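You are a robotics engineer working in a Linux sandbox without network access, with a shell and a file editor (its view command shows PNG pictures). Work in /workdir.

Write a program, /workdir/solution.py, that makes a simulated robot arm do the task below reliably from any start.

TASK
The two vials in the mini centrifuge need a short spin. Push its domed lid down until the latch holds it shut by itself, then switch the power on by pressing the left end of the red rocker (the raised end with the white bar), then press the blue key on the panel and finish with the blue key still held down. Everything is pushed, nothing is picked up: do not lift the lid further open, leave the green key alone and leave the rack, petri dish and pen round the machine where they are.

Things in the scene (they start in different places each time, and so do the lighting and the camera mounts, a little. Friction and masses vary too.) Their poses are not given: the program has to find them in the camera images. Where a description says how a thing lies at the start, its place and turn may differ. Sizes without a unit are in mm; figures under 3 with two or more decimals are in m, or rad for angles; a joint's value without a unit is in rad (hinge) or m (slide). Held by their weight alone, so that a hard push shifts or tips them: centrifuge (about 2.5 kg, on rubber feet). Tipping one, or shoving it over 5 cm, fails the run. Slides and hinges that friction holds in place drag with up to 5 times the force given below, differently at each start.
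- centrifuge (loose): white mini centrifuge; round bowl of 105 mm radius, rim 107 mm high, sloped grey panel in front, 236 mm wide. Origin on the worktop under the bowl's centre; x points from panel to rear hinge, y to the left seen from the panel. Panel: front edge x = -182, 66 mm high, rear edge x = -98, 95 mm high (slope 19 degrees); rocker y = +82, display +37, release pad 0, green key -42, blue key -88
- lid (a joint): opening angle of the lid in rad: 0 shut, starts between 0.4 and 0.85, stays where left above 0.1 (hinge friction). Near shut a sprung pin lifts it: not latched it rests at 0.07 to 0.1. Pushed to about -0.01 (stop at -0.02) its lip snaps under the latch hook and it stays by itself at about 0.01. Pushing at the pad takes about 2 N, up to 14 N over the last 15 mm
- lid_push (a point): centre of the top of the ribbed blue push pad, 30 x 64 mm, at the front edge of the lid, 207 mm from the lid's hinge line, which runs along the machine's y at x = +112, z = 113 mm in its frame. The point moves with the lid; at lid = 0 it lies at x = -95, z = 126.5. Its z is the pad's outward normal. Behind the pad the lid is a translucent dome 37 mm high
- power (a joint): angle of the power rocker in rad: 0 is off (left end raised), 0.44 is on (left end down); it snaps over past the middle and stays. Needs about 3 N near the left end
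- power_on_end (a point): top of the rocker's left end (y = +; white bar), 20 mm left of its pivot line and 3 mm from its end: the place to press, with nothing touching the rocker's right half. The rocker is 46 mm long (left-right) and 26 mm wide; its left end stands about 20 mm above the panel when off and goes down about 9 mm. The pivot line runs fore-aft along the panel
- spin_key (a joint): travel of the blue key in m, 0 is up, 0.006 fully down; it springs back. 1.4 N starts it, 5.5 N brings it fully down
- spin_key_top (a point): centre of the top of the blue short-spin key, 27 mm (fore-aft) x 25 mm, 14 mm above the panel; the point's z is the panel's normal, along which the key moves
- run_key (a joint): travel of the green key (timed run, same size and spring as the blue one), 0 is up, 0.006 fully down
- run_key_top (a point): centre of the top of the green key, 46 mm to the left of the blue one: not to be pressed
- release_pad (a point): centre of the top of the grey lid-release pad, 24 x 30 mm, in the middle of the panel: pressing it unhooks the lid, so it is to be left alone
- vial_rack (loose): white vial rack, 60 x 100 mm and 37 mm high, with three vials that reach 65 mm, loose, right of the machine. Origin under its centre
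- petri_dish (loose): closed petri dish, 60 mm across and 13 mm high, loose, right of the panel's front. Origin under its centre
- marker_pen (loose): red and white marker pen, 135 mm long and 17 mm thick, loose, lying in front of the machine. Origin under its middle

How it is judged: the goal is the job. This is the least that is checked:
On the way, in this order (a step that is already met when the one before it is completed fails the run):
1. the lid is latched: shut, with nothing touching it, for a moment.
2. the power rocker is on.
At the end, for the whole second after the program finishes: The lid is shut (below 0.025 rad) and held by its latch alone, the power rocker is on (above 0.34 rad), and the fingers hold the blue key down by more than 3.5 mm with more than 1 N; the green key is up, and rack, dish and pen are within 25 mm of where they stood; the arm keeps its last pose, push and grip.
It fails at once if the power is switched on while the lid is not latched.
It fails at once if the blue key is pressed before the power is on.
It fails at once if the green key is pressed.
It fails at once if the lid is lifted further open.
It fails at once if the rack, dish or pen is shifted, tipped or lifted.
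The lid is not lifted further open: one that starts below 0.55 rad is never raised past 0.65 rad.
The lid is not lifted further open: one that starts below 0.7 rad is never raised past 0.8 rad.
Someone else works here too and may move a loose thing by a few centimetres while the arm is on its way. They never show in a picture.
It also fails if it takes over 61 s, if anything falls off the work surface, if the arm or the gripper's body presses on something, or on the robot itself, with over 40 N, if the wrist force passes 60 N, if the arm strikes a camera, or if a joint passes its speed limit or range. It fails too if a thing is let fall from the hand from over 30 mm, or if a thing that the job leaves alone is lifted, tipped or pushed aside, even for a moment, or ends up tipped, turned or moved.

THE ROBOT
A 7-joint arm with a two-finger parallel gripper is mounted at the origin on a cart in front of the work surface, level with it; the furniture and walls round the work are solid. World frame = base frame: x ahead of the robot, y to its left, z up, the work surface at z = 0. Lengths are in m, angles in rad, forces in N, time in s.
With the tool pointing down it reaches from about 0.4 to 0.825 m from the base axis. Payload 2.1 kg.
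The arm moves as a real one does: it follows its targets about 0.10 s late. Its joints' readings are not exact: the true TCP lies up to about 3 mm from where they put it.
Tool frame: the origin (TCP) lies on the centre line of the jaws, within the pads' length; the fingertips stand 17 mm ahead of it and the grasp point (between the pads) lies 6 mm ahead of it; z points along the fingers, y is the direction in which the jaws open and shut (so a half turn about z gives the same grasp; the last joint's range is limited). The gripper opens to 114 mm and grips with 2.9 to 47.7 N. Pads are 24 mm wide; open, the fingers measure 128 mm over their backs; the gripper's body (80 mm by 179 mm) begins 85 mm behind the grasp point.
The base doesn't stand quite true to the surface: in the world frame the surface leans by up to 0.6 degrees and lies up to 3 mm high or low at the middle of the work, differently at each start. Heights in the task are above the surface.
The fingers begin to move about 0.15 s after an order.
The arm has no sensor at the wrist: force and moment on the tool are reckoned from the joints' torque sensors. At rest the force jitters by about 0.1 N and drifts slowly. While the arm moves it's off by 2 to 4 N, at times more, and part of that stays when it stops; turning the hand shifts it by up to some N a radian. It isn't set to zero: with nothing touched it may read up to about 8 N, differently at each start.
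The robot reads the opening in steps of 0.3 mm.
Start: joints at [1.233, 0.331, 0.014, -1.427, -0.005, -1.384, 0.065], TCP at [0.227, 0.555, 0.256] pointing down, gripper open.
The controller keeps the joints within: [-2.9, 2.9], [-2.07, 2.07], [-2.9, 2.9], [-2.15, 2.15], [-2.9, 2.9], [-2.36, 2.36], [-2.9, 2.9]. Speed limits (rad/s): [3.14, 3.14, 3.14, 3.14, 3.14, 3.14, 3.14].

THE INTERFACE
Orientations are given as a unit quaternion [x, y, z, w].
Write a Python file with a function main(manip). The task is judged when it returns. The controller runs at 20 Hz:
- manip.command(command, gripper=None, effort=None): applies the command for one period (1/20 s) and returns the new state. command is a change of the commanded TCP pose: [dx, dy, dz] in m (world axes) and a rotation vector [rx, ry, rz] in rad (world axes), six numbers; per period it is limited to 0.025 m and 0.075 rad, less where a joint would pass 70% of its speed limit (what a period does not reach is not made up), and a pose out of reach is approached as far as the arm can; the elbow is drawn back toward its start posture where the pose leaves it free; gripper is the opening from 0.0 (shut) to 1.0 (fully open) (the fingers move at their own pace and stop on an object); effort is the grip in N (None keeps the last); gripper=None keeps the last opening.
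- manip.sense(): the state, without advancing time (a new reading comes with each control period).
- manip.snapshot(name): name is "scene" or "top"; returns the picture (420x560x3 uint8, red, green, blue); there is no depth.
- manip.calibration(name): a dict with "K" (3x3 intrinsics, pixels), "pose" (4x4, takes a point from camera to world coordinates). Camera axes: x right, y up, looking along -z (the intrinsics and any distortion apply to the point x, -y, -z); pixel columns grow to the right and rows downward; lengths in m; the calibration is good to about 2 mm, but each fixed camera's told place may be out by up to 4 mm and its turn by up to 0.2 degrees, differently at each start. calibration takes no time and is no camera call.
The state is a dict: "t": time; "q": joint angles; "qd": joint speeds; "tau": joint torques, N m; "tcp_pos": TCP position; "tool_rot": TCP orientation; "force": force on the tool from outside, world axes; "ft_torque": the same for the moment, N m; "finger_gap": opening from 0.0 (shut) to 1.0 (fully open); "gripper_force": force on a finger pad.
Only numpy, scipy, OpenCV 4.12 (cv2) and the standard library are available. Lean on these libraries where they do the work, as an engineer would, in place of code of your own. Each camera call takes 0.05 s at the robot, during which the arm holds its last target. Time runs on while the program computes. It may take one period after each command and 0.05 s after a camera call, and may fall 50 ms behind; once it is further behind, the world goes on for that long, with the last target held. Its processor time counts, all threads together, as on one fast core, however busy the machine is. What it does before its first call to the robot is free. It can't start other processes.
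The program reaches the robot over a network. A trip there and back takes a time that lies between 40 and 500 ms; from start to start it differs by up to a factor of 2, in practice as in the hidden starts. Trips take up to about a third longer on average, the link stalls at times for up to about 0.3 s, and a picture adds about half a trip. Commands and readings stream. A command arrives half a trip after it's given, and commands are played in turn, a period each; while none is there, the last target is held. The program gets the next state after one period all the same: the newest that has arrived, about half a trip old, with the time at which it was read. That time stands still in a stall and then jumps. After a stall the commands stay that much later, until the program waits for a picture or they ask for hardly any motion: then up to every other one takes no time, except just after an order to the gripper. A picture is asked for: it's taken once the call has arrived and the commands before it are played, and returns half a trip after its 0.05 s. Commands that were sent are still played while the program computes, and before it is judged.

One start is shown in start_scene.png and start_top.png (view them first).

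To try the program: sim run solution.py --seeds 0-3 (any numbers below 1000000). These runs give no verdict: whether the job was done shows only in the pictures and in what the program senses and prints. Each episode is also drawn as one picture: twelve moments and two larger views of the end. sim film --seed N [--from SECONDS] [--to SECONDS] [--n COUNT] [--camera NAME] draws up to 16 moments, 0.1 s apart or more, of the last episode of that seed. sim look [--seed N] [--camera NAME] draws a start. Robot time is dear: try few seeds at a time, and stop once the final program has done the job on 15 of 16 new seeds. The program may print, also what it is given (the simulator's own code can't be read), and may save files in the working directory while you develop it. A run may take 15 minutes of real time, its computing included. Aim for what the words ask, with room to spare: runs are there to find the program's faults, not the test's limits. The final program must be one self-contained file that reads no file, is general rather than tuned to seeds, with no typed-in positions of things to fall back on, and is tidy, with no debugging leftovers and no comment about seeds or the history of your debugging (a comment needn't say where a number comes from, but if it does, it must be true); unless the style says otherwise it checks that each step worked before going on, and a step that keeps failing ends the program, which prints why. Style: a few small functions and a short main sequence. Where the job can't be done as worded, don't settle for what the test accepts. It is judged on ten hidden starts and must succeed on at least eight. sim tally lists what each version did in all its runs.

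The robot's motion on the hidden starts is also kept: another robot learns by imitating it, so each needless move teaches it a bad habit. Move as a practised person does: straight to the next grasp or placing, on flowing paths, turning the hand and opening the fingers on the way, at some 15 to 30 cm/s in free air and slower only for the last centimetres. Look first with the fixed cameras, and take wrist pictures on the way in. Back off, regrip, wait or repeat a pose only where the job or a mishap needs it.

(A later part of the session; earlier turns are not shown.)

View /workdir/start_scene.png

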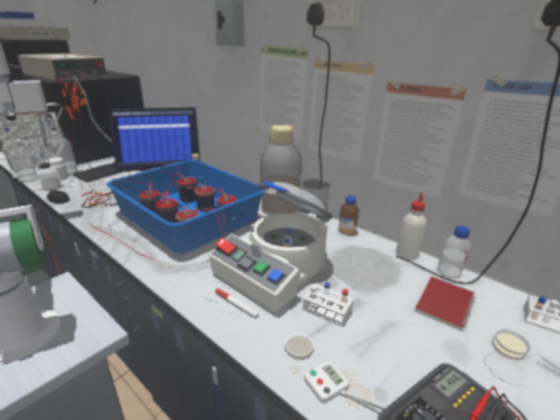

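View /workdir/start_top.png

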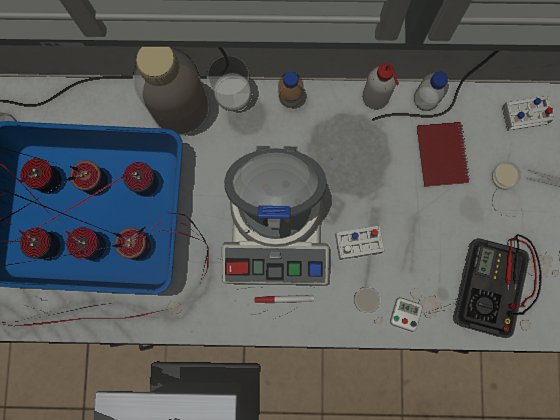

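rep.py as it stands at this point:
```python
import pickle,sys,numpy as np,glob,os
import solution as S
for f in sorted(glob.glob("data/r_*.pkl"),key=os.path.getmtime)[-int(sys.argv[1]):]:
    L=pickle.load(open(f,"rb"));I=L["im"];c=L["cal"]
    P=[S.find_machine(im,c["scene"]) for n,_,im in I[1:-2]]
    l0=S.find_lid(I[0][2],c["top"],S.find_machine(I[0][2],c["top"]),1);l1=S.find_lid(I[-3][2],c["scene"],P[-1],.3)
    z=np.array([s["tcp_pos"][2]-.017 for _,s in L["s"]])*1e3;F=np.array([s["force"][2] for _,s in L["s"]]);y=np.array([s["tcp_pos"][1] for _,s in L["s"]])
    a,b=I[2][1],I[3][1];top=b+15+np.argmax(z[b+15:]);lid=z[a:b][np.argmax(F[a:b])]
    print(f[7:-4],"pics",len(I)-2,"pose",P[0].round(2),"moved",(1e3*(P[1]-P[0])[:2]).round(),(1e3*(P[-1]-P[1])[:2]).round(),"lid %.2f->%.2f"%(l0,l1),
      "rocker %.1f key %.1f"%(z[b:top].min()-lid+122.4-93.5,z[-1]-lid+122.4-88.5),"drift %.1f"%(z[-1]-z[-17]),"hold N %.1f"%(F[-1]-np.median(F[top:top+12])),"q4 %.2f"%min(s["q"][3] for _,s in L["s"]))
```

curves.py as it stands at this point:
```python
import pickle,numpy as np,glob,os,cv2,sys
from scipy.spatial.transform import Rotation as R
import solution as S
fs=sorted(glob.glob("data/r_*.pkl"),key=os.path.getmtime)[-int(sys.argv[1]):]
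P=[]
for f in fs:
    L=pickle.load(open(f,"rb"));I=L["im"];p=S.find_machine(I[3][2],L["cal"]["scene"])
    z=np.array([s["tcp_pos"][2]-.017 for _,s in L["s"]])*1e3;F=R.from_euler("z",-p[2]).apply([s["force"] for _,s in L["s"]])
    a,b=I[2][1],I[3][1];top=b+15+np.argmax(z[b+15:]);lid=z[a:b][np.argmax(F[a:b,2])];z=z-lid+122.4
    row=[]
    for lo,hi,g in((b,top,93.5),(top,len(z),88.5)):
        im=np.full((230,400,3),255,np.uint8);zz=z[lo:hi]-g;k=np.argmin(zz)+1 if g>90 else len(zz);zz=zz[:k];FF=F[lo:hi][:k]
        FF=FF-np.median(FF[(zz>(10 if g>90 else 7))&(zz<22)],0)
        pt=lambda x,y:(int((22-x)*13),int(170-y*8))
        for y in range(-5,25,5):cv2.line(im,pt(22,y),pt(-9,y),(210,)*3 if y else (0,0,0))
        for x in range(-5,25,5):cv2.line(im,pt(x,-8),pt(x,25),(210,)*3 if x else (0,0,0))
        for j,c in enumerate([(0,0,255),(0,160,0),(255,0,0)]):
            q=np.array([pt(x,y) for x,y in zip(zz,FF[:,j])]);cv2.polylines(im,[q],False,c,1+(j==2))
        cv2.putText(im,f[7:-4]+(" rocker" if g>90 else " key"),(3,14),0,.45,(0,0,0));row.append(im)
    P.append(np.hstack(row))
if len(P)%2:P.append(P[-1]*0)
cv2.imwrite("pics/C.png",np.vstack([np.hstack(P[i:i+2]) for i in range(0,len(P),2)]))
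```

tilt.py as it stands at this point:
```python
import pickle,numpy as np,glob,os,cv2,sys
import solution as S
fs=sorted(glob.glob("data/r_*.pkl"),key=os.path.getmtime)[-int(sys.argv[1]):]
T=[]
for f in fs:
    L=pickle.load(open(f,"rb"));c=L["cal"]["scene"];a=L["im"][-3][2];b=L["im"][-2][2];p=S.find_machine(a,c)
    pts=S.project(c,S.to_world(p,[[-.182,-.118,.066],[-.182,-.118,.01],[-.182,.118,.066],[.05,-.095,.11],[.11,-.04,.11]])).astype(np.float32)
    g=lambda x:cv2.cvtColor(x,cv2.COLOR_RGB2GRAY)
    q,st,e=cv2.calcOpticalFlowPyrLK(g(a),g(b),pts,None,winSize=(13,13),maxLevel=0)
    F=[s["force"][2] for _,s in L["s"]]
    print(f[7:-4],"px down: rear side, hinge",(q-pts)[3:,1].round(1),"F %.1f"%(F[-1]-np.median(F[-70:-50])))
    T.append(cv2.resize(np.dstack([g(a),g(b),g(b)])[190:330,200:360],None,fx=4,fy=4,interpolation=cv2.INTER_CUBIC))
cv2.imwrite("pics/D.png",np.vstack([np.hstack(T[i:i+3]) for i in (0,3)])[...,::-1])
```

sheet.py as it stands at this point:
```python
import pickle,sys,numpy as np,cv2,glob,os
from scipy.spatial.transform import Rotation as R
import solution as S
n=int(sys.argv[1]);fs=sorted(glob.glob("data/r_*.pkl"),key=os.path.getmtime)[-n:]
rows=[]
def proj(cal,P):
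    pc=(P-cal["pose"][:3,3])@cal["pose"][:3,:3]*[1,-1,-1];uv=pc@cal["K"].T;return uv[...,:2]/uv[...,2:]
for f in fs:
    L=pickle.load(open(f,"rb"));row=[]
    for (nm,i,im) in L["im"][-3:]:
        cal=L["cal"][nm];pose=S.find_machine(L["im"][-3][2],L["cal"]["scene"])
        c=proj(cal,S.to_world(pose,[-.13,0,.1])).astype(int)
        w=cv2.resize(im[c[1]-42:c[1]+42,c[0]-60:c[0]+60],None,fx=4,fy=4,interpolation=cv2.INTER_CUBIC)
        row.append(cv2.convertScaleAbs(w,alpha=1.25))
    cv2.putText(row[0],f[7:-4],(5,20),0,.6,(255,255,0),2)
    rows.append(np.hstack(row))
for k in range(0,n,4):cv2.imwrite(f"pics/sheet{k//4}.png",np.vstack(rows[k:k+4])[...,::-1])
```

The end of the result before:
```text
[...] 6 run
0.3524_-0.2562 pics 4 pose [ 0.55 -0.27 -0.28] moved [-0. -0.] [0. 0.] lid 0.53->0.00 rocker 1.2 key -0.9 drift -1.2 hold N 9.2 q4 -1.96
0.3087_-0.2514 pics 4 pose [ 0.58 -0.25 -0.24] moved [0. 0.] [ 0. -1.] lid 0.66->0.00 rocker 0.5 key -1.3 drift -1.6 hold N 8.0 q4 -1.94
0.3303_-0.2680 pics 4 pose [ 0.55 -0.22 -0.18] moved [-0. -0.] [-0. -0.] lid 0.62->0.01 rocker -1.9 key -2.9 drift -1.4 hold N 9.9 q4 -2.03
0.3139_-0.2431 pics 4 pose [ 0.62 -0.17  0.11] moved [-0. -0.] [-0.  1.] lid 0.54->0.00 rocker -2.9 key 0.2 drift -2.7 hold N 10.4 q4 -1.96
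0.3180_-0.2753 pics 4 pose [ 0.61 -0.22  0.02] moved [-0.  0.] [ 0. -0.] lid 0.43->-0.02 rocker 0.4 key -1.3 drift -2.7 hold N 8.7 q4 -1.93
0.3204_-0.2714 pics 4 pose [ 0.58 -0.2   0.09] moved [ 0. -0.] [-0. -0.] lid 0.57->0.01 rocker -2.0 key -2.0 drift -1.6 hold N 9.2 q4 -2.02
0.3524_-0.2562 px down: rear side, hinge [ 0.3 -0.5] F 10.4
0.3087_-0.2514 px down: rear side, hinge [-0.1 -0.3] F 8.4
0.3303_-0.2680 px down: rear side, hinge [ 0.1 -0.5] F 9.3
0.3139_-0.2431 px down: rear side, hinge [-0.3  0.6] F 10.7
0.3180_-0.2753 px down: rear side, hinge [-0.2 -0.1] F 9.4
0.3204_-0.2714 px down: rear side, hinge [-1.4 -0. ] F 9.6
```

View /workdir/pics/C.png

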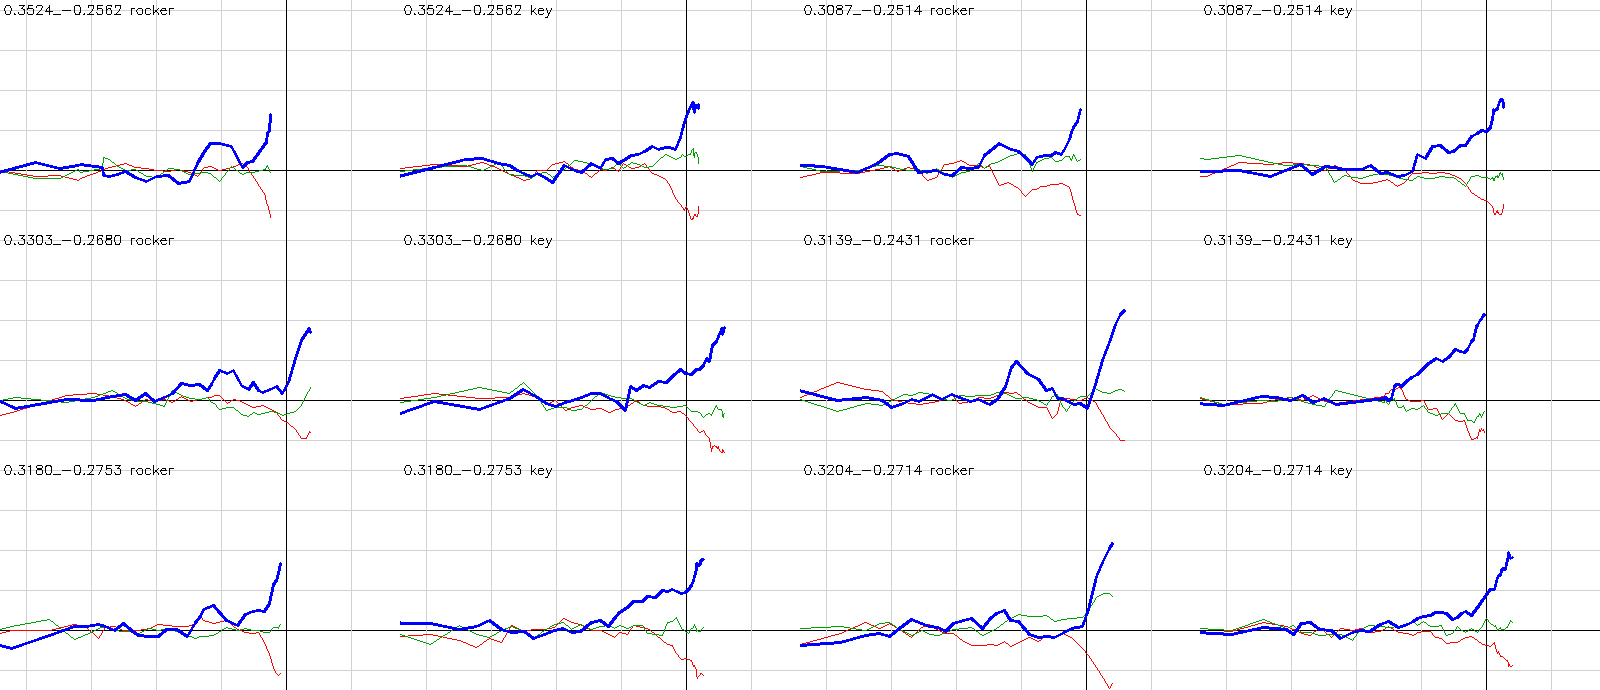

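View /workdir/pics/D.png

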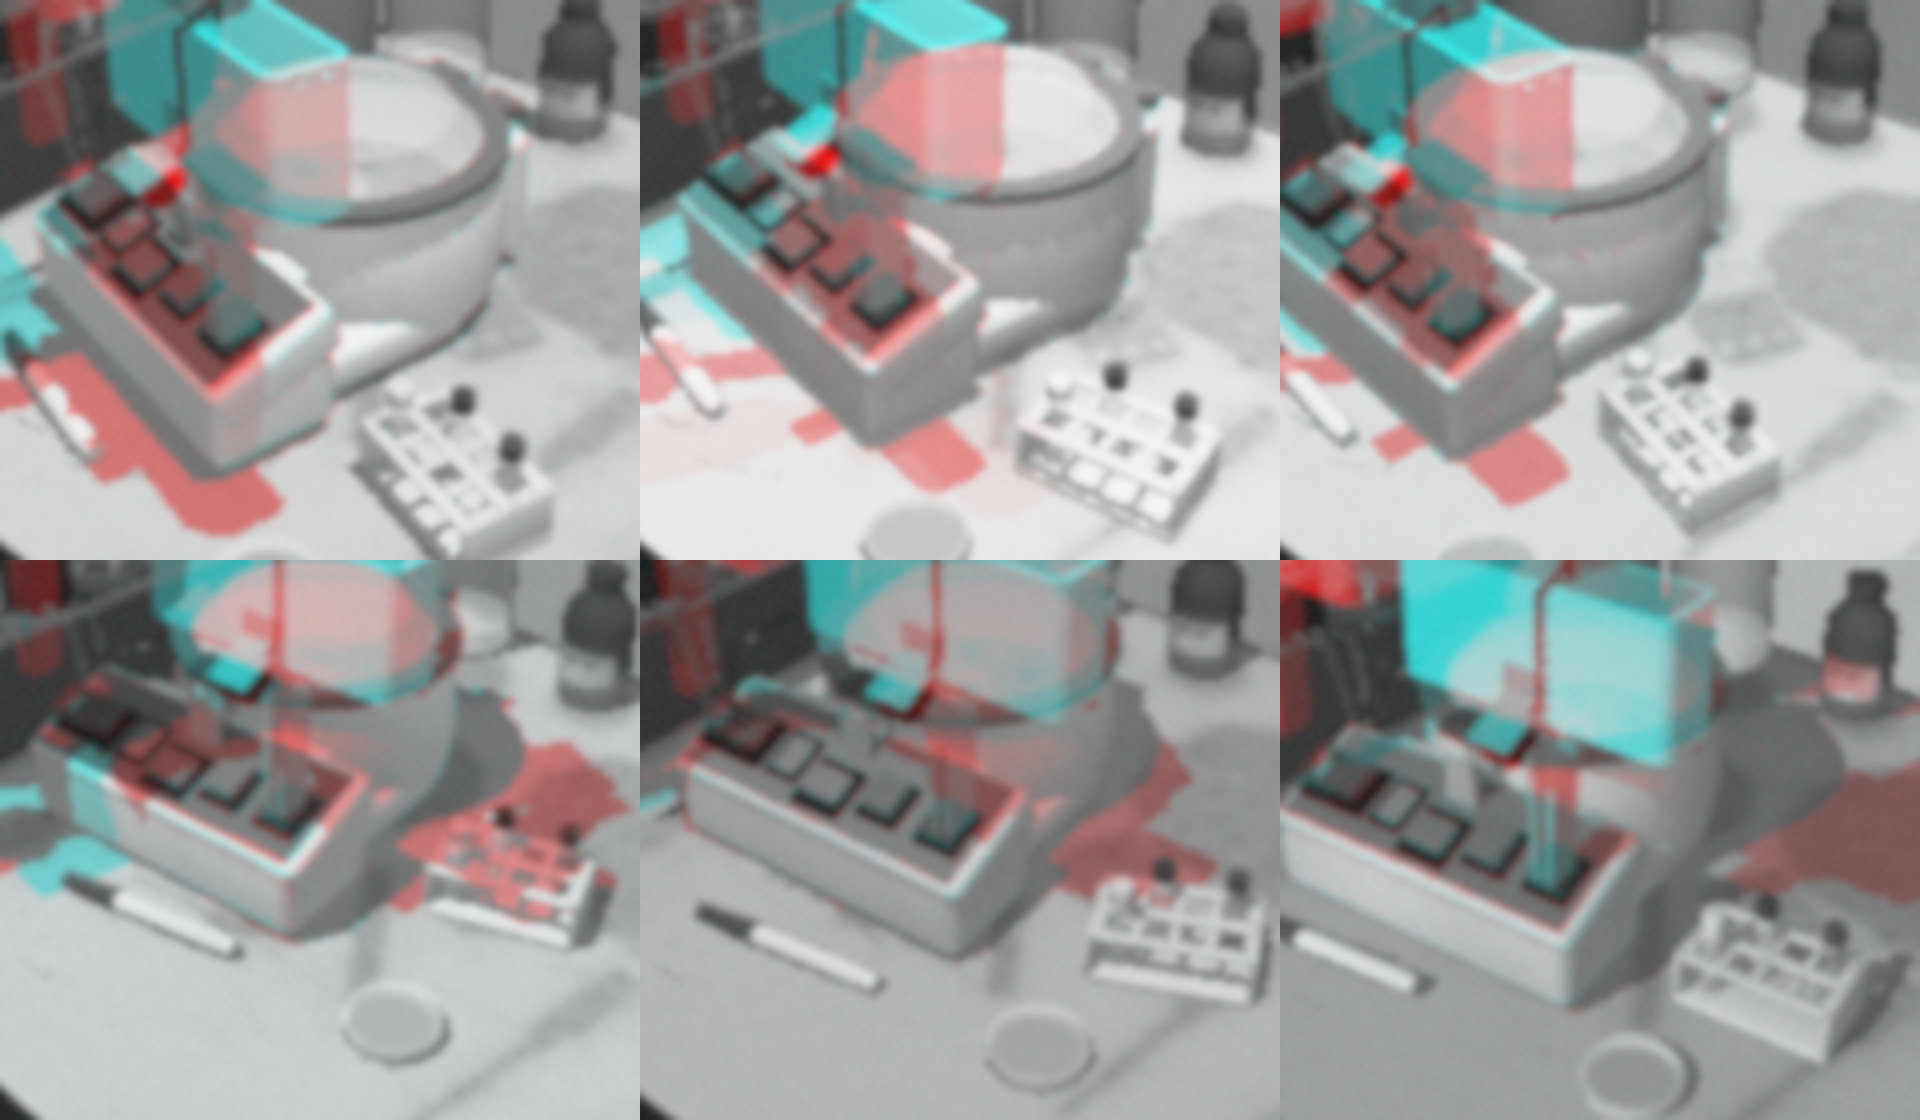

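```bash
cd /workdir; sim run dbg.py --seeds 206-215 | grep -v -e drawn -e printed -e "end force" -e data/; python3 rep.py 10; python3 curves.py 10; python3 tilt.py 10; sed -i 's/range(0,n,4):cv2.imwrite(f"pics\/sheet{k\/\/4}.png",np.vstack(rows\[k:k+4\])/range(0,n,8):cv2.imwrite(f"pics\/sheet{k\/\/8}.png",cv2.resize(np.hstack([np.vstack(rows[k:k+4]),np.vstack(rows[k+4:k+8])]),None,fx=.7,fy=.7,interpolation=cv2.INTER_AREA)/' sheet.py; python3 sheet.py 16; cat solution.py
```

View /workdir/pics/C.png

View /workdir/pics/sheet0.png

View /workdir/pics/sheet1.png

```text
seed 206: ran (15.59 s)
  peaks (forces smoothed over 0.04 s; joint_speed as a share of its limit): {'wrist_N': 26.46, 'joint_speed': 0.22}
seed 207: ran (15.16 s)
  peaks (forces smoothed over 0.04 s; joint_speed as a share of its limit): {'wrist_N': 22.97, 'joint_speed': 0.21}
seed 208: ran (15.49 s)
  peaks (forces smoothed over 0.04 s; joint_speed as a share of its limit): {'wrist_N': 23.98, 'joint_speed': 0.2}
seed 209: ran (15.27 s)
  peaks (forces smoothed over 0.04 s; joint_speed as a share of its limit): {'wrist_N': 29.39, 'joint_speed': 0.23}
seed 210: ran (15.12 s)
  peaks (forces smoothed over 0.04 s; joint_speed as a share of its limit): {'wrist_N': 24.04, 'joint_speed': 0.22}
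seed 211: ran (15.46 s)
  peaks (forces smoothed over 0.04 s; joint_speed as a share of its limit): {'wrist_N': 29.55, 'joint_speed': 0.37}
seed 212: ran (14.99 s)
  peaks (forces smoothed over 0.04 s; joint_speed as a share of its limit): {'wrist_N': 25.11, 'joint_speed': 0.22}
seed 213: ran (15.69 s)
  peaks (forces smoothed over 0.04 s; joint_speed as a share of its limit): {'wrist_N': 22.92, 'joint_speed': 0.23}
seed 214: ran (14.6 s)
  peaks (forces smoothed over 0.04 s; joint_speed as a share of its limit): {'wrist_N': 26.3, 'joint_speed': 0.21}
seed 215: ran (15.69 s)
  peaks (forces smoothed over 0.04 s; joint_speed as a share of its limit): {'wrist_N': 25.49, 'joint_speed': 0.21}
10 run
0.3237_-0.2494 pics 4 pose [ 0.58 -0.29 -0.18] moved [-0.  0.] [ 0. -0.] lid 0.73->0.00 rocker -2.1 key -3.3 drift -2.1 hold N 6.7 q4 -1.93
0.3268_-0.2754 pics 4 pose [ 0.61 -0.25 -0.22] moved [-0. -0.] [0. 0.] lid 0.73->0.01 rocker -1.6 key -2.1 drift -1.1 hold N 7.2 q4 -1.89
0.3316_-0.2625 pics 4 pose [ 0.59 -0.24 -0.3 ] moved [-0. -1.] [0. 1.] lid 0.48->-0.02 rocker -0.2 key -0.6 drift -1.0 hold N 9.9 q4 -1.92
0.3572_-0.2648 pics 4 pose [ 0.59 -0.18  0.08] moved [0. 0.] [-0. -1.] lid 0.76->0.01 rocker -1.0 key -2.6 drift -1.6 hold N 9.6 q4 -2.02
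0.3218_-0.2514 pics 4 pose [ 0.6  -0.25  0.14] moved [0. 0.] [-1.  0.] lid 0.44->0.01 rocker -2.4 key -0.5 drift -2.3 hold N 8.5 q4 -1.94
0.3302_-0.2579 pics 4 pose [ 0.55 -0.27 -0.02] moved [0. 0.] [ 0. -0.] lid 0.57->0.01 rocker -0.8 key -1.5 drift -1.4 hold N 7.9 q4 -2.02
0.3371_-0.2583 pics 4 pose [ 0.56 -0.29 -0.46] moved [0. 0.] [-0. -1.] lid 0.55->-0.02 rocker 1.0 key -1.0 drift -1.7 hold N 8.4 q4 -1.89
0.3060_-0.2585 pics 4 pose [ 0.58 -0.21  0.09] moved [-0.  0.] [-1.  1.] lid 0.48->0.01 rocker -2.5 key -1.5 drift -1.4 hold N 10.8 q4 -2.00
0.3253_-0.2542 pics 4 pose [ 0.58 -0.18  0.27] moved [ 0. -0.] [-0.  0.] lid 0.59->0.01 rocker -2.4 key -3.0 drift -2.1 hold N 7.1 q4 -2.03
0.3493_-0.2618 pics 4 pose [ 0.58 -0.21  0.01] moved [-1.  0.] [1. 0.] lid 0.62->0.01 rocker 0.0 key 1.2 drift -1.9 hold N 11.0 q4 -2.01
0.3237_-0.2494 px down: rear side, hinge [-0.4 -0.5] F 7.7
0.3268_-0.2754 px down: rear side, hinge [-0.2 -0.8] F 8.1
0.3316_-0.2625 px down: rear side, hinge [ 0.1 -0.5] F 9.6
0.3572_-0.2648 px down: rear side, hinge [-0.4 -0.6] F 10.1
0.3218_-0.2514 px down: rear side, hinge [ 1.5 -7.9] F 8.2
0.3302_-0.2579 px down: rear side, hinge [ 0.2 -0.5] F 8.2
0.3371_-0.2583 px down: rear side, hinge [-0.4 -0.5] F 8.8
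0.3060_-0.2585 px down: rear side, hinge [43.1  4.7] F 11.1
0.3253_-0.2542 px down: rear side, hinge [-41.   -5.9] F 6.7
0.3493_-0.2618 px down: rear side, hinge [-0.2 -0.2] F 11.3
"""Latch the centrifuge's lid, switch the power on and hold the blue key down.

Everything is pushed with the shut fingertips, the tool pointing down. The fixed cameras give
the machine's pose (x, y, yaw) from its coloured controls; each push ends on force.
"""
import itertools
from collections import namedtuple

import cv2
import numpy as np
from scipy.interpolate import BPoly
from scipy.ndimage import map_coordinates
from scipy.spatial.transform import Rotation

DT = 0.05
UP = np.array([0.0, 0.0, 1.0])
FINGERTIP = 0.017  # ahead of the TCP
FREE_SPEED, LID_SPEED, CREEP_SPEED, ACCELERATION = 0.29, 0.16, 0.017, 0.7

# Points in the machine's frame; CONTROLS are the centres of the coloured patches the cameras see.
HINGE = np.array([0.112, 0.0, 0.113])
PAD_SHUT = np.array([-0.095, 0.0, 0.1265])
PAD_HALF_SIZE = (0.015, 0.032)
CONTROLS = {"red": (-0.149, 0.082, 0.092), "green": (-0.148, -0.042, 0.089), "blue": (-0.148, -0.088, 0.089)}
PANEL_NORMAL = np.array([-0.326, 0.0, 0.946])

# end: fingertip centre with the control fully down (its rear edge is what meets the sloped top).
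# direction: slanted toward the bowl, since a push straight down on the panel rocks the machine.
Push = namedtuple("Push", "name end direction stroke")
POWER = Push("power rocker", np.array([-0.154, 0.101, 0.0935]), np.array([0.5, 0.0, -0.866]), 0.009)
SPIN = Push("blue key", np.array([-0.151, -0.087, 0.0885]), np.array([0.6, 0.28, -0.75]), 0.007)

HUES = {"red": 0, "green": 66, "blue": 112}
LID_STOP, LID_LATCHED_BELOW = -0.02, 0.035


class Failed(Exception):
    """A step could not be done."""


def to_world(pose, points):
    return Rotation.from_euler("z", pose[2]).apply(points) + [pose[0], pose[1], 0.0]


def pad_at(angle, offset=0.0):
    """Centre of the lid's push pad, or points offset from it on the lid, in the machine's frame."""
    return HINGE + Rotation.from_euler("y", angle).apply(PAD_SHUT + offset - HINGE)


def tip_on_pad(pose, angle):
    """Where the fingertip is when it rests on the raised front edge of the pad."""
    return to_world(pose, pad_at(angle) + [0.002, 0.0, 0.013 * np.sin(max(angle, 0.0))])


def colour_mask(image, colour):
    hue, saturation, value = cv2.split(cv2.cvtColor(image, cv2.COLOR_RGB2HSV).astype(int))
    return ((abs((hue - HUES[colour] + 90) % 180 - 90) < 14) & (saturation > 80) & (value > 45)).astype(np.uint8)


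def blobs(image, colour):
    """Pixel centres of the key-sized patches of one colour."""
    _, _, stats, centres = cv2.connectedComponentsWithStats(colour_mask(image, colour))
    area = stats[:, cv2.CC_STAT_AREA]
    return centres[(area > 30) & (area < 700)]


def project(camera, points):
    """Pixel (column, row) of each world point."""
    pixels = ((points - camera["pose"][:3, 3]) @ camera["pose"][:3, :3] * [1, -1, -1]) @ camera["K"].T
    return pixels[:, :2] / pixels[:, 2:]


def on_level(camera, pixel, z):
    """The point at height z that is seen at a pixel, as x + iy."""
    eye = camera["pose"][:3, 3]
    ray = camera["pose"][:3, :3] @ (np.linalg.solve(camera["K"], [*pixel, 1.0]) * [1, -1, -1])
    return complex(*(eye + ray * (z - eye[2]) / ray[2])[:2])


def find_machine(image, camera):
    """Pose that fits a red, a green and a blue patch to the panel's controls."""
    model = np.array([complex(x, y) for x, y, _ in CONTROLS.values()])
    spots = [[on_level(camera, b, z) for b in blobs(image, colour)] for colour, (_, _, z) in CONTROLS.items()]
    fits = []
    for seen in map(np.array, itertools.product(*spots)):
        yaw = np.angle(np.vdot(model - model.mean(), seen - seen.mean()))
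        offsets = seen - model * np.exp(1j * yaw)
        origin = offsets.mean()
        fits.append((abs(offsets - origin).max(), origin.real, origin.imag, yaw))
    if not fits or min(fits)[0] > 0.008:
        raise Failed("the centrifuge's controls are not in sight")
    return np.array(min(fits)[1:])


def find_lid(image, camera, pose, widest):
    """Lid angle at which the push pad's outline is blue inside and not blue round about."""
    blue = colour_mask(image, "blue").astype(float)
    grid = np.mgrid[-0.026:0.027:0.004, -0.042:0.043:0.004, -0.002:0:1].reshape(3, -1).T
    inside = np.all(abs(grid[:, :2]) < PAD_HALF_SIZE, axis=1)
    fits = []
    for angle in np.arange(-0.04, widest, 0.01):
        seen = map_coordinates(blue, project(camera, to_world(pose, pad_at(angle, grid))).T[::-1], order=1)
        fits.append((seen[inside].mean() - seen[~inside].mean(), angle))
    if max(fits)[0] < 0.35:
        raise Failed("the lid's push pad is not in sight")
    return max(fits)[1]


class Machine:
    """The centrifuge as last seen: first by both cameras, then by the one the arm leaves clear."""

    def __init__(self, manip):
        self.manip = manip
        image, camera = manip.snapshot("top"), manip.calibration("top")
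        from_top = find_machine(image, camera)
        self.lid = find_lid(image, camera, from_top, widest=1.0)
        self.camera = manip.calibration("scene")
        from_scene = find_machine(manip.snapshot("scene"), self.camera)
        self.scene_bias = (from_top - from_scene) * [0.6, 0.6, 1.0]
        self.pose = from_scene + self.scene_bias

    def look(self, at_lid=False):
        image = self.manip.snapshot("scene")
        from_scene = find_machine(image, self.camera)
        self.pose = from_scene + self.scene_bias
        if at_lid:
            self.lid = find_lid(image, self.camera, from_scene, widest=0.3)


class Arm:
    """Moves the fingertip; `tip` and `rot` are the commanded pose."""

    def __init__(self, manip):
        self.manip = manip
        self.state = manip.sense()
        self.tip = self.sensed_tip()
        self.rot = Rotation.from_quat(self.state["tool_rot"])
        self.readings = []  # (fingertip height, force)

    def sensed_tip(self):
        return self.state["tcp_pos"] + Rotation.from_quat(self.state["tool_rot"]).apply(UP * FINGERTIP)

    def step(self, tip, turn=(0.0, 0.0, 0.0)):
        shut_fingers = None if self.readings else 0.0
        self.state = self.manip.command([*(tip - self.tip), *turn], gripper=shut_fingers)
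        self.tip, self.rot = tip, Rotation.from_rotvec(turn) * self.rot
        self.readings.append((self.sensed_tip()[2], self.state["force"]))

    def curve(self, *controls):
        """Bezier curve from the fingertip to the last control point."""
        return BPoly(np.array([self.tip, *controls])[:, None], [0, 1])(np.linspace(0, 1, 50))

    def follow(self, path, yaw, speed=FREE_SPEED, end_speed=0.0):
        """Run along a path, turning the hand to the given yaw on the way."""
        along = np.r_[0, np.cumsum(np.linalg.norm(np.diff(path, axis=0), axis=1))]
        s = np.linspace(0, along[-1], 400)
        v = np.minimum(speed, np.sqrt(np.minimum(2 * ACCELERATION * s, 2 * ACCELERATION * s[::-1] + end_speed**2)))
        times = np.r_[0, np.cumsum(2 * np.diff(s) / (v[1:] + v[:-1]))]
        done = np.interp(np.linspace(0, times[-1], int(times[-1] / DT) + 2), times, s)
        turn = (Rotation.from_euler("xz", [np.pi, yaw]) * self.rot.inv()).as_rotvec()
        for distance, advance in zip(done[1:], np.diff(done)):
            self.step(np.array([np.interp(distance, along, axis) for axis in path.T]), turn * advance / along[-1])

    def press(self, direction, normal, force, bottom, stroke, slack):
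        """Creep on until `force` is felt along `normal`, at most `slack` above the height `bottom`.

        The load is reckoned from the readings taken more than `stroke` above `bottom`.
        Gives the height reached, or None if the push is blocked early or meets nothing.
        """
        read_at = None
        while True:
            height = self.readings[-1][0]
            before = [f for z, f in self.readings if z > bottom + stroke][-8:]
            felt = np.mean([f for _, f in self.readings[-2:]], axis=0)
            load = (felt - np.median(before, axis=0)) @ normal
            if load > force and height < bottom + slack:
                return height
            if load > force + 10 or height < bottom - 0.010:
                return None
            link_stalled, read_at = self.state["t"] == read_at, self.state["t"]
            speed = 0.0 if link_stalled else CREEP_SPEED * np.clip(1 - load / force, 0.4, 1.0)
            self.step(self.tip + speed * DT * direction)


def reach_lid(arm, machine):
    """Go to just above the push pad."""
    hover = tip_on_pad(machine.pose, machine.lid) + 0.035 * UP
    way = hover - arm.tip
    arm.follow(arm.curve(arm.tip + way * [0.3, 0.3, 1.0], hover - way * [0.15, 0.15, 0.0] + 0.03 * UP, hover),
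               machine.pose[2])


def reach_rocker(arm, machine):
    """Lift off and go to just above the rocker, where the arm hides neither controls nor pad."""
    hover = to_world(machine.pose, POWER.end - 0.038 * POWER.direction)
    arm.follow(arm.curve(arm.tip + 0.045 * UP, hover + 0.03 * UP, hover), machine.pose[2])


def latch_lid(arm, machine):
    """Swing the lid down to its stop and check it from above the rocker.

    Gives how much higher than its nominal height the arm felt the machine to be.
    """
    for force in (18, 24, 30):
        reach_lid(arm, machine)
        machine.look()  # it may have been moved while the arm was on its way
        pose, start = machine.pose, max(machine.lid, 0.1)
        arc = [tip_on_pad(pose, angle) for angle in np.linspace(start, 0.045, 30)]
        lead_in = arm.curve(arc[0] + 0.035 * UP, tip_on_pad(pose, start + 0.06), arc[0])
        arm.follow(np.vstack([lead_in, arc[1:]]), pose[2], LID_SPEED, CREEP_SPEED)
        nominal = pad_at(LID_STOP)[2]
        stop = arm.press(-UP, UP, force, nominal, stroke=0.03, slack=0.010)
        reach_rocker(arm, machine)
        machine.look(at_lid=True)
        if stop is not None and machine.lid < LID_LATCHED_BELOW:
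            return stop - nominal
    raise Failed("the lid does not stay shut")


def push_control(arm, machine, push, rise):
    """Push a control on the panel until it bottoms out at the height where it should."""
    for force in (5, 7):
        yaw = machine.pose[2]
        direction, normal = Rotation.from_euler("z", yaw).apply([push.direction, PANEL_NORMAL])
        goal = to_world(machine.pose, push.end) + rise * UP
        near = goal + (push.stroke + 0.004) * direction / direction[2]
        arch = 0.22 * np.linalg.norm((goal - arm.tip)[:2])
        arm.follow(arm.curve(arm.tip + arch * UP, near + arch * UP - 0.012 * direction, near), yaw, end_speed=CREEP_SPEED)
        if arm.press(direction, normal, force, goal[2], push.stroke, slack=0.003) is not None:
            return
        reach_rocker(arm, machine)
        machine.look()
    raise Failed(f"the {push.name} does not go down as it should")


def main(manip):
    try:
        machine, arm = Machine(manip), Arm(manip)
        rise = latch_lid(arm, machine)
        push_control(arm, machine, POWER, rise)
        push_control(arm, machine, SPIN, rise)
    except Failed as reason:
        print("Stopped:", reason)
```

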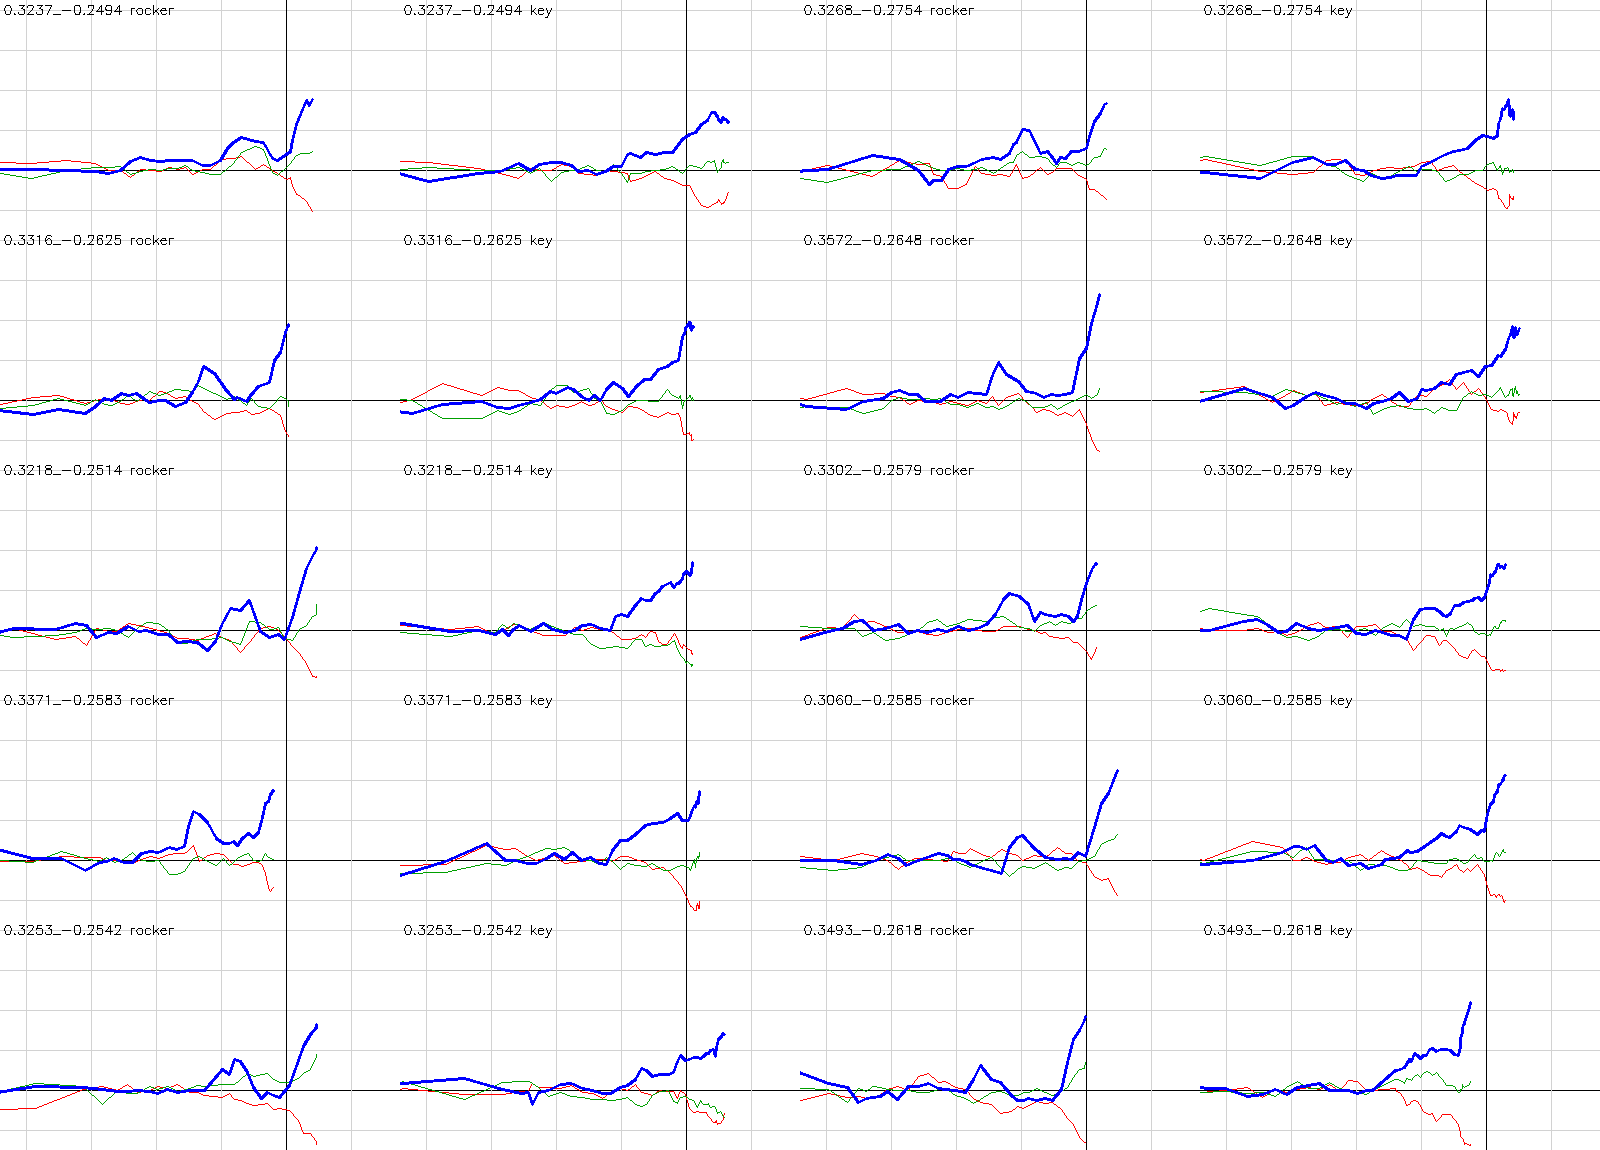

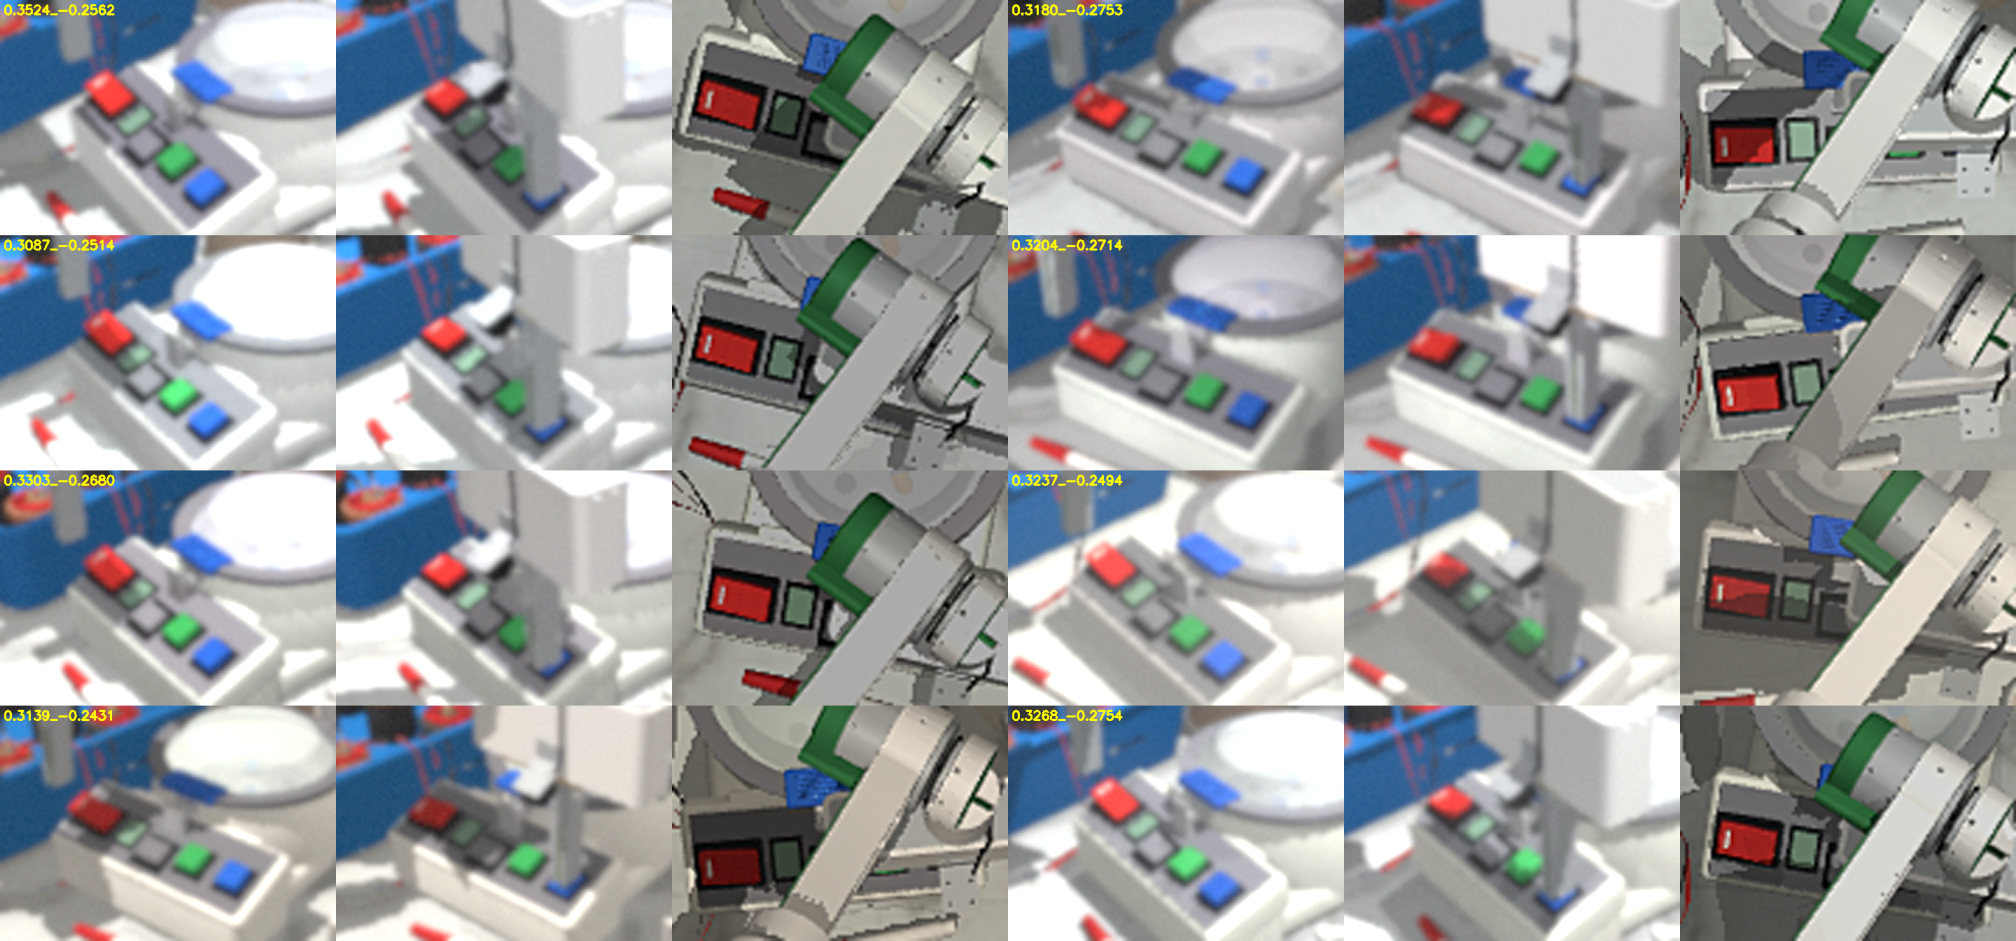

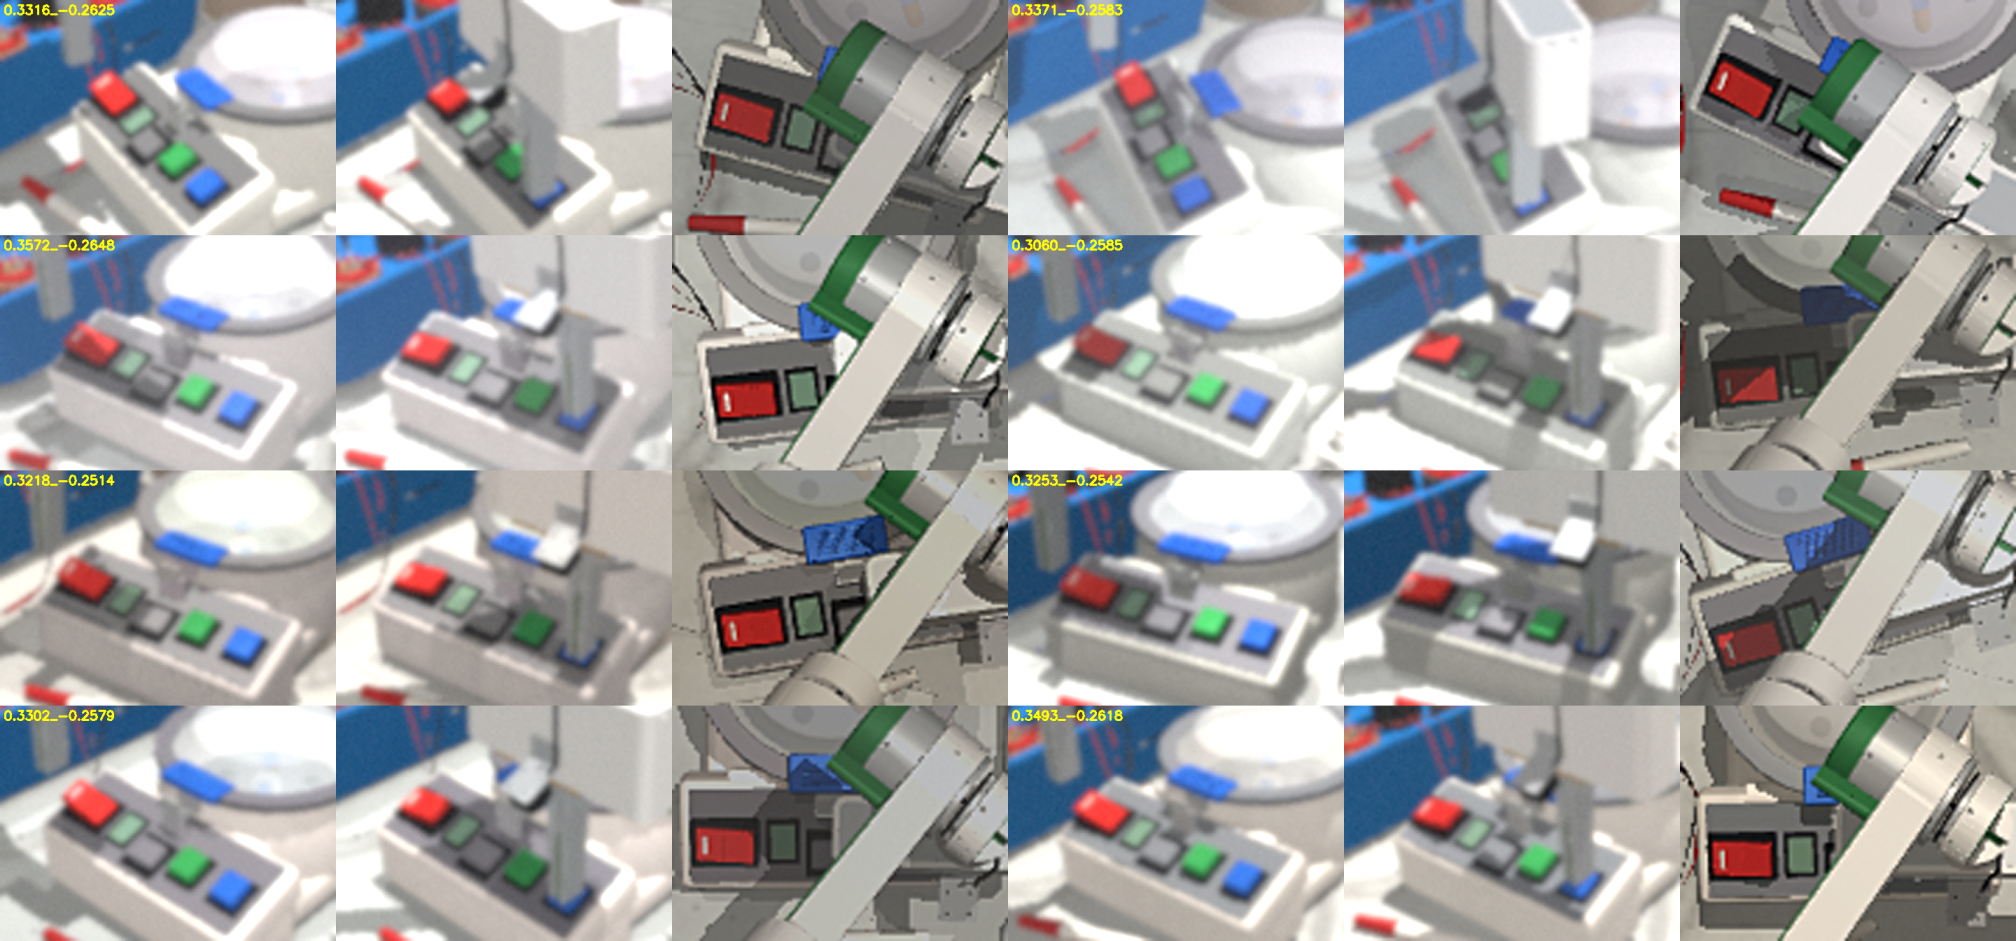

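```bash
cd /workdir; sim run solution.py --seeds 300 | tee /tmp/o; cp $(grep -o '/workdir/pics/film[^ ]*png' /tmp/o) pics/final.png; sim tally | tail -30; mkdir -p dev; mv data wrap.txt $(ls *.py | grep -v '^solution.py$') dev/; rm -rf __pycache__; ls
```

View /workdir/pics/final.png

```text
seed 300: ran (14.45 s)
  peaks (forces smoothed over 0.04 s; joint_speed as a share of its limit): {'wrist_N': 26.34, 'joint_speed': 0.2}
seed 300 drawn, picture: /workdir/pics/film_62_300.png
1 run
version 1, grab.py: 8 runs, on seeds 0-7; peak wrist force 0 N, highest fall 0 mm, largest shift of a thing to be left alone 0 mm
version 2, dbg.py: 1 runs, on seeds 0; peak wrist force 26 N, highest fall 0 mm, largest shift of a thing to be left alone 0 mm
version 3, dbg.py: 4 runs, on seeds 1-4; peak wrist force 35 N, highest fall 0 mm, largest shift of a thing to be left alone 0 mm
version 4, weak.py: 1 runs, on seeds 3; peak wrist force 12 N, highest fall 0 mm, largest shift of a thing to be left alone 0 mm
version 5, dbg.py: 6 runs, on seeds 5-10; peak wrist force 28 N, highest fall 0 mm, largest shift of a thing to be left alone 0 mm
version 6, weak.py: 1 runs, on seeds 7; peak wrist force 24 N, highest fall 0 mm, largest shift of a thing to be left alone 0 mm
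version 7, dbg.py: 1 runs, on seeds 6; peak wrist force 24 N, highest fall 0 mm, largest shift of a thing to be left alone 0 mm
version 8, dbg.py: 16 runs, on seeds 100-115; peak wrist force 31 N, highest fall 0 mm, largest shift of a thing to be left alone 0 mm
version 9, moved.py: 1 runs, on seeds 6; peak wrist force 24 N, highest fall 0 mm, largest shift of a thing to be left alone 0 mm
version 10, dbg.py: 6 runs, on seeds 109-114; peak wrist force 31 N, highest fall 0 mm, largest shift of a thing to be left alone 0 mm
version 11, dbg.py: 16 runs, on seeds 200-215; peak wrist force 30 N, highest fall 0 mm, largest shift of a thing to be left alone 0 mm
version 12, solution.py as it stands: 1 runs, on seeds 300; peak wrist force 26 N, highest fall 0 mm, largest shift of a thing to be left alone 0 mm
dev
pics
solution.py
start_scene.png
start_top.png
```

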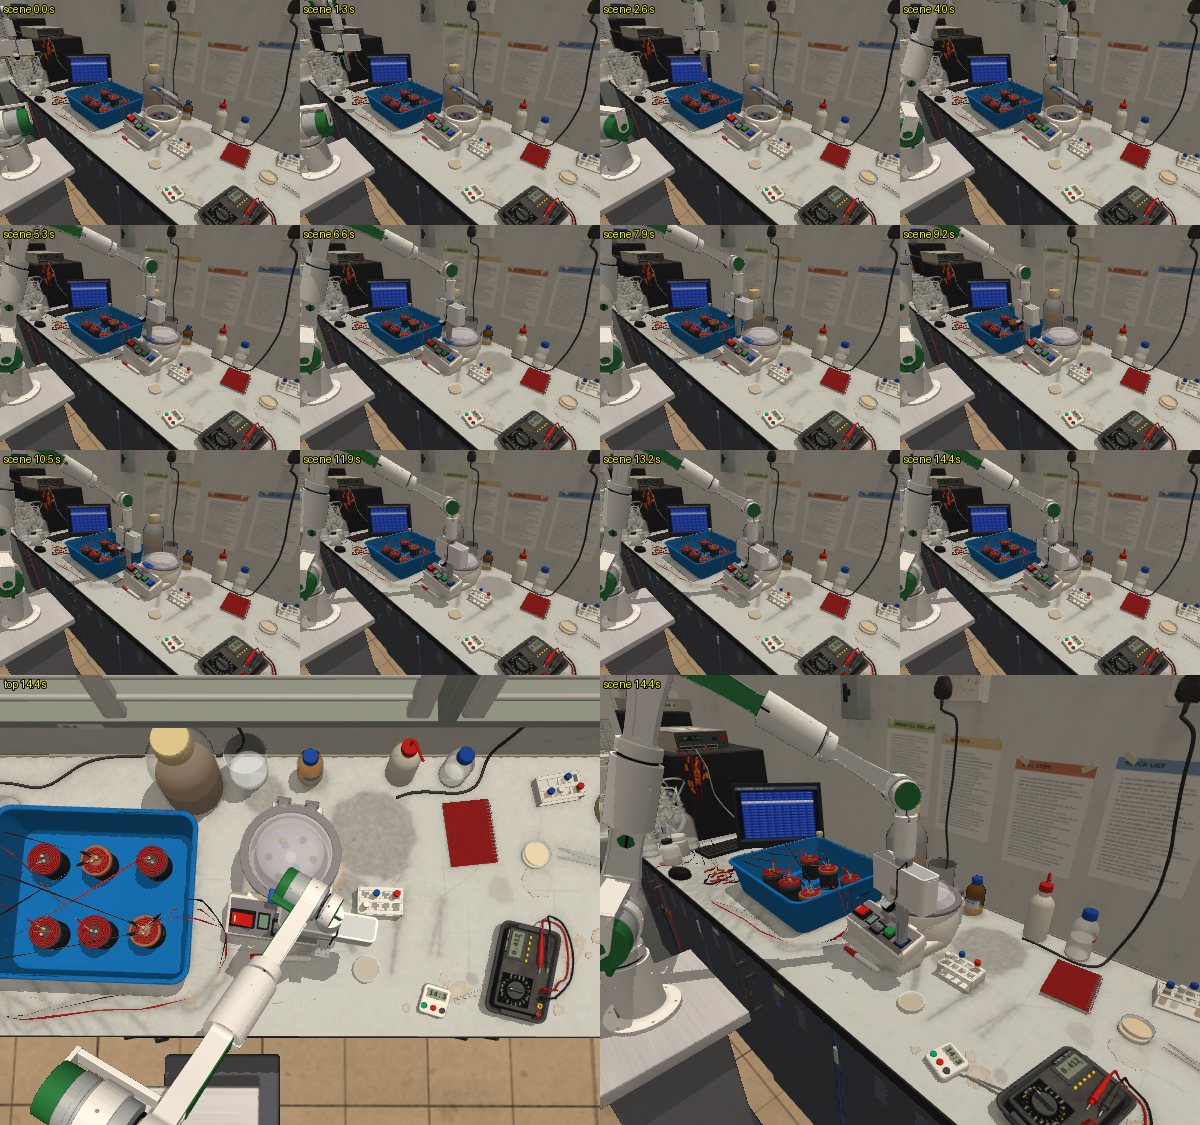

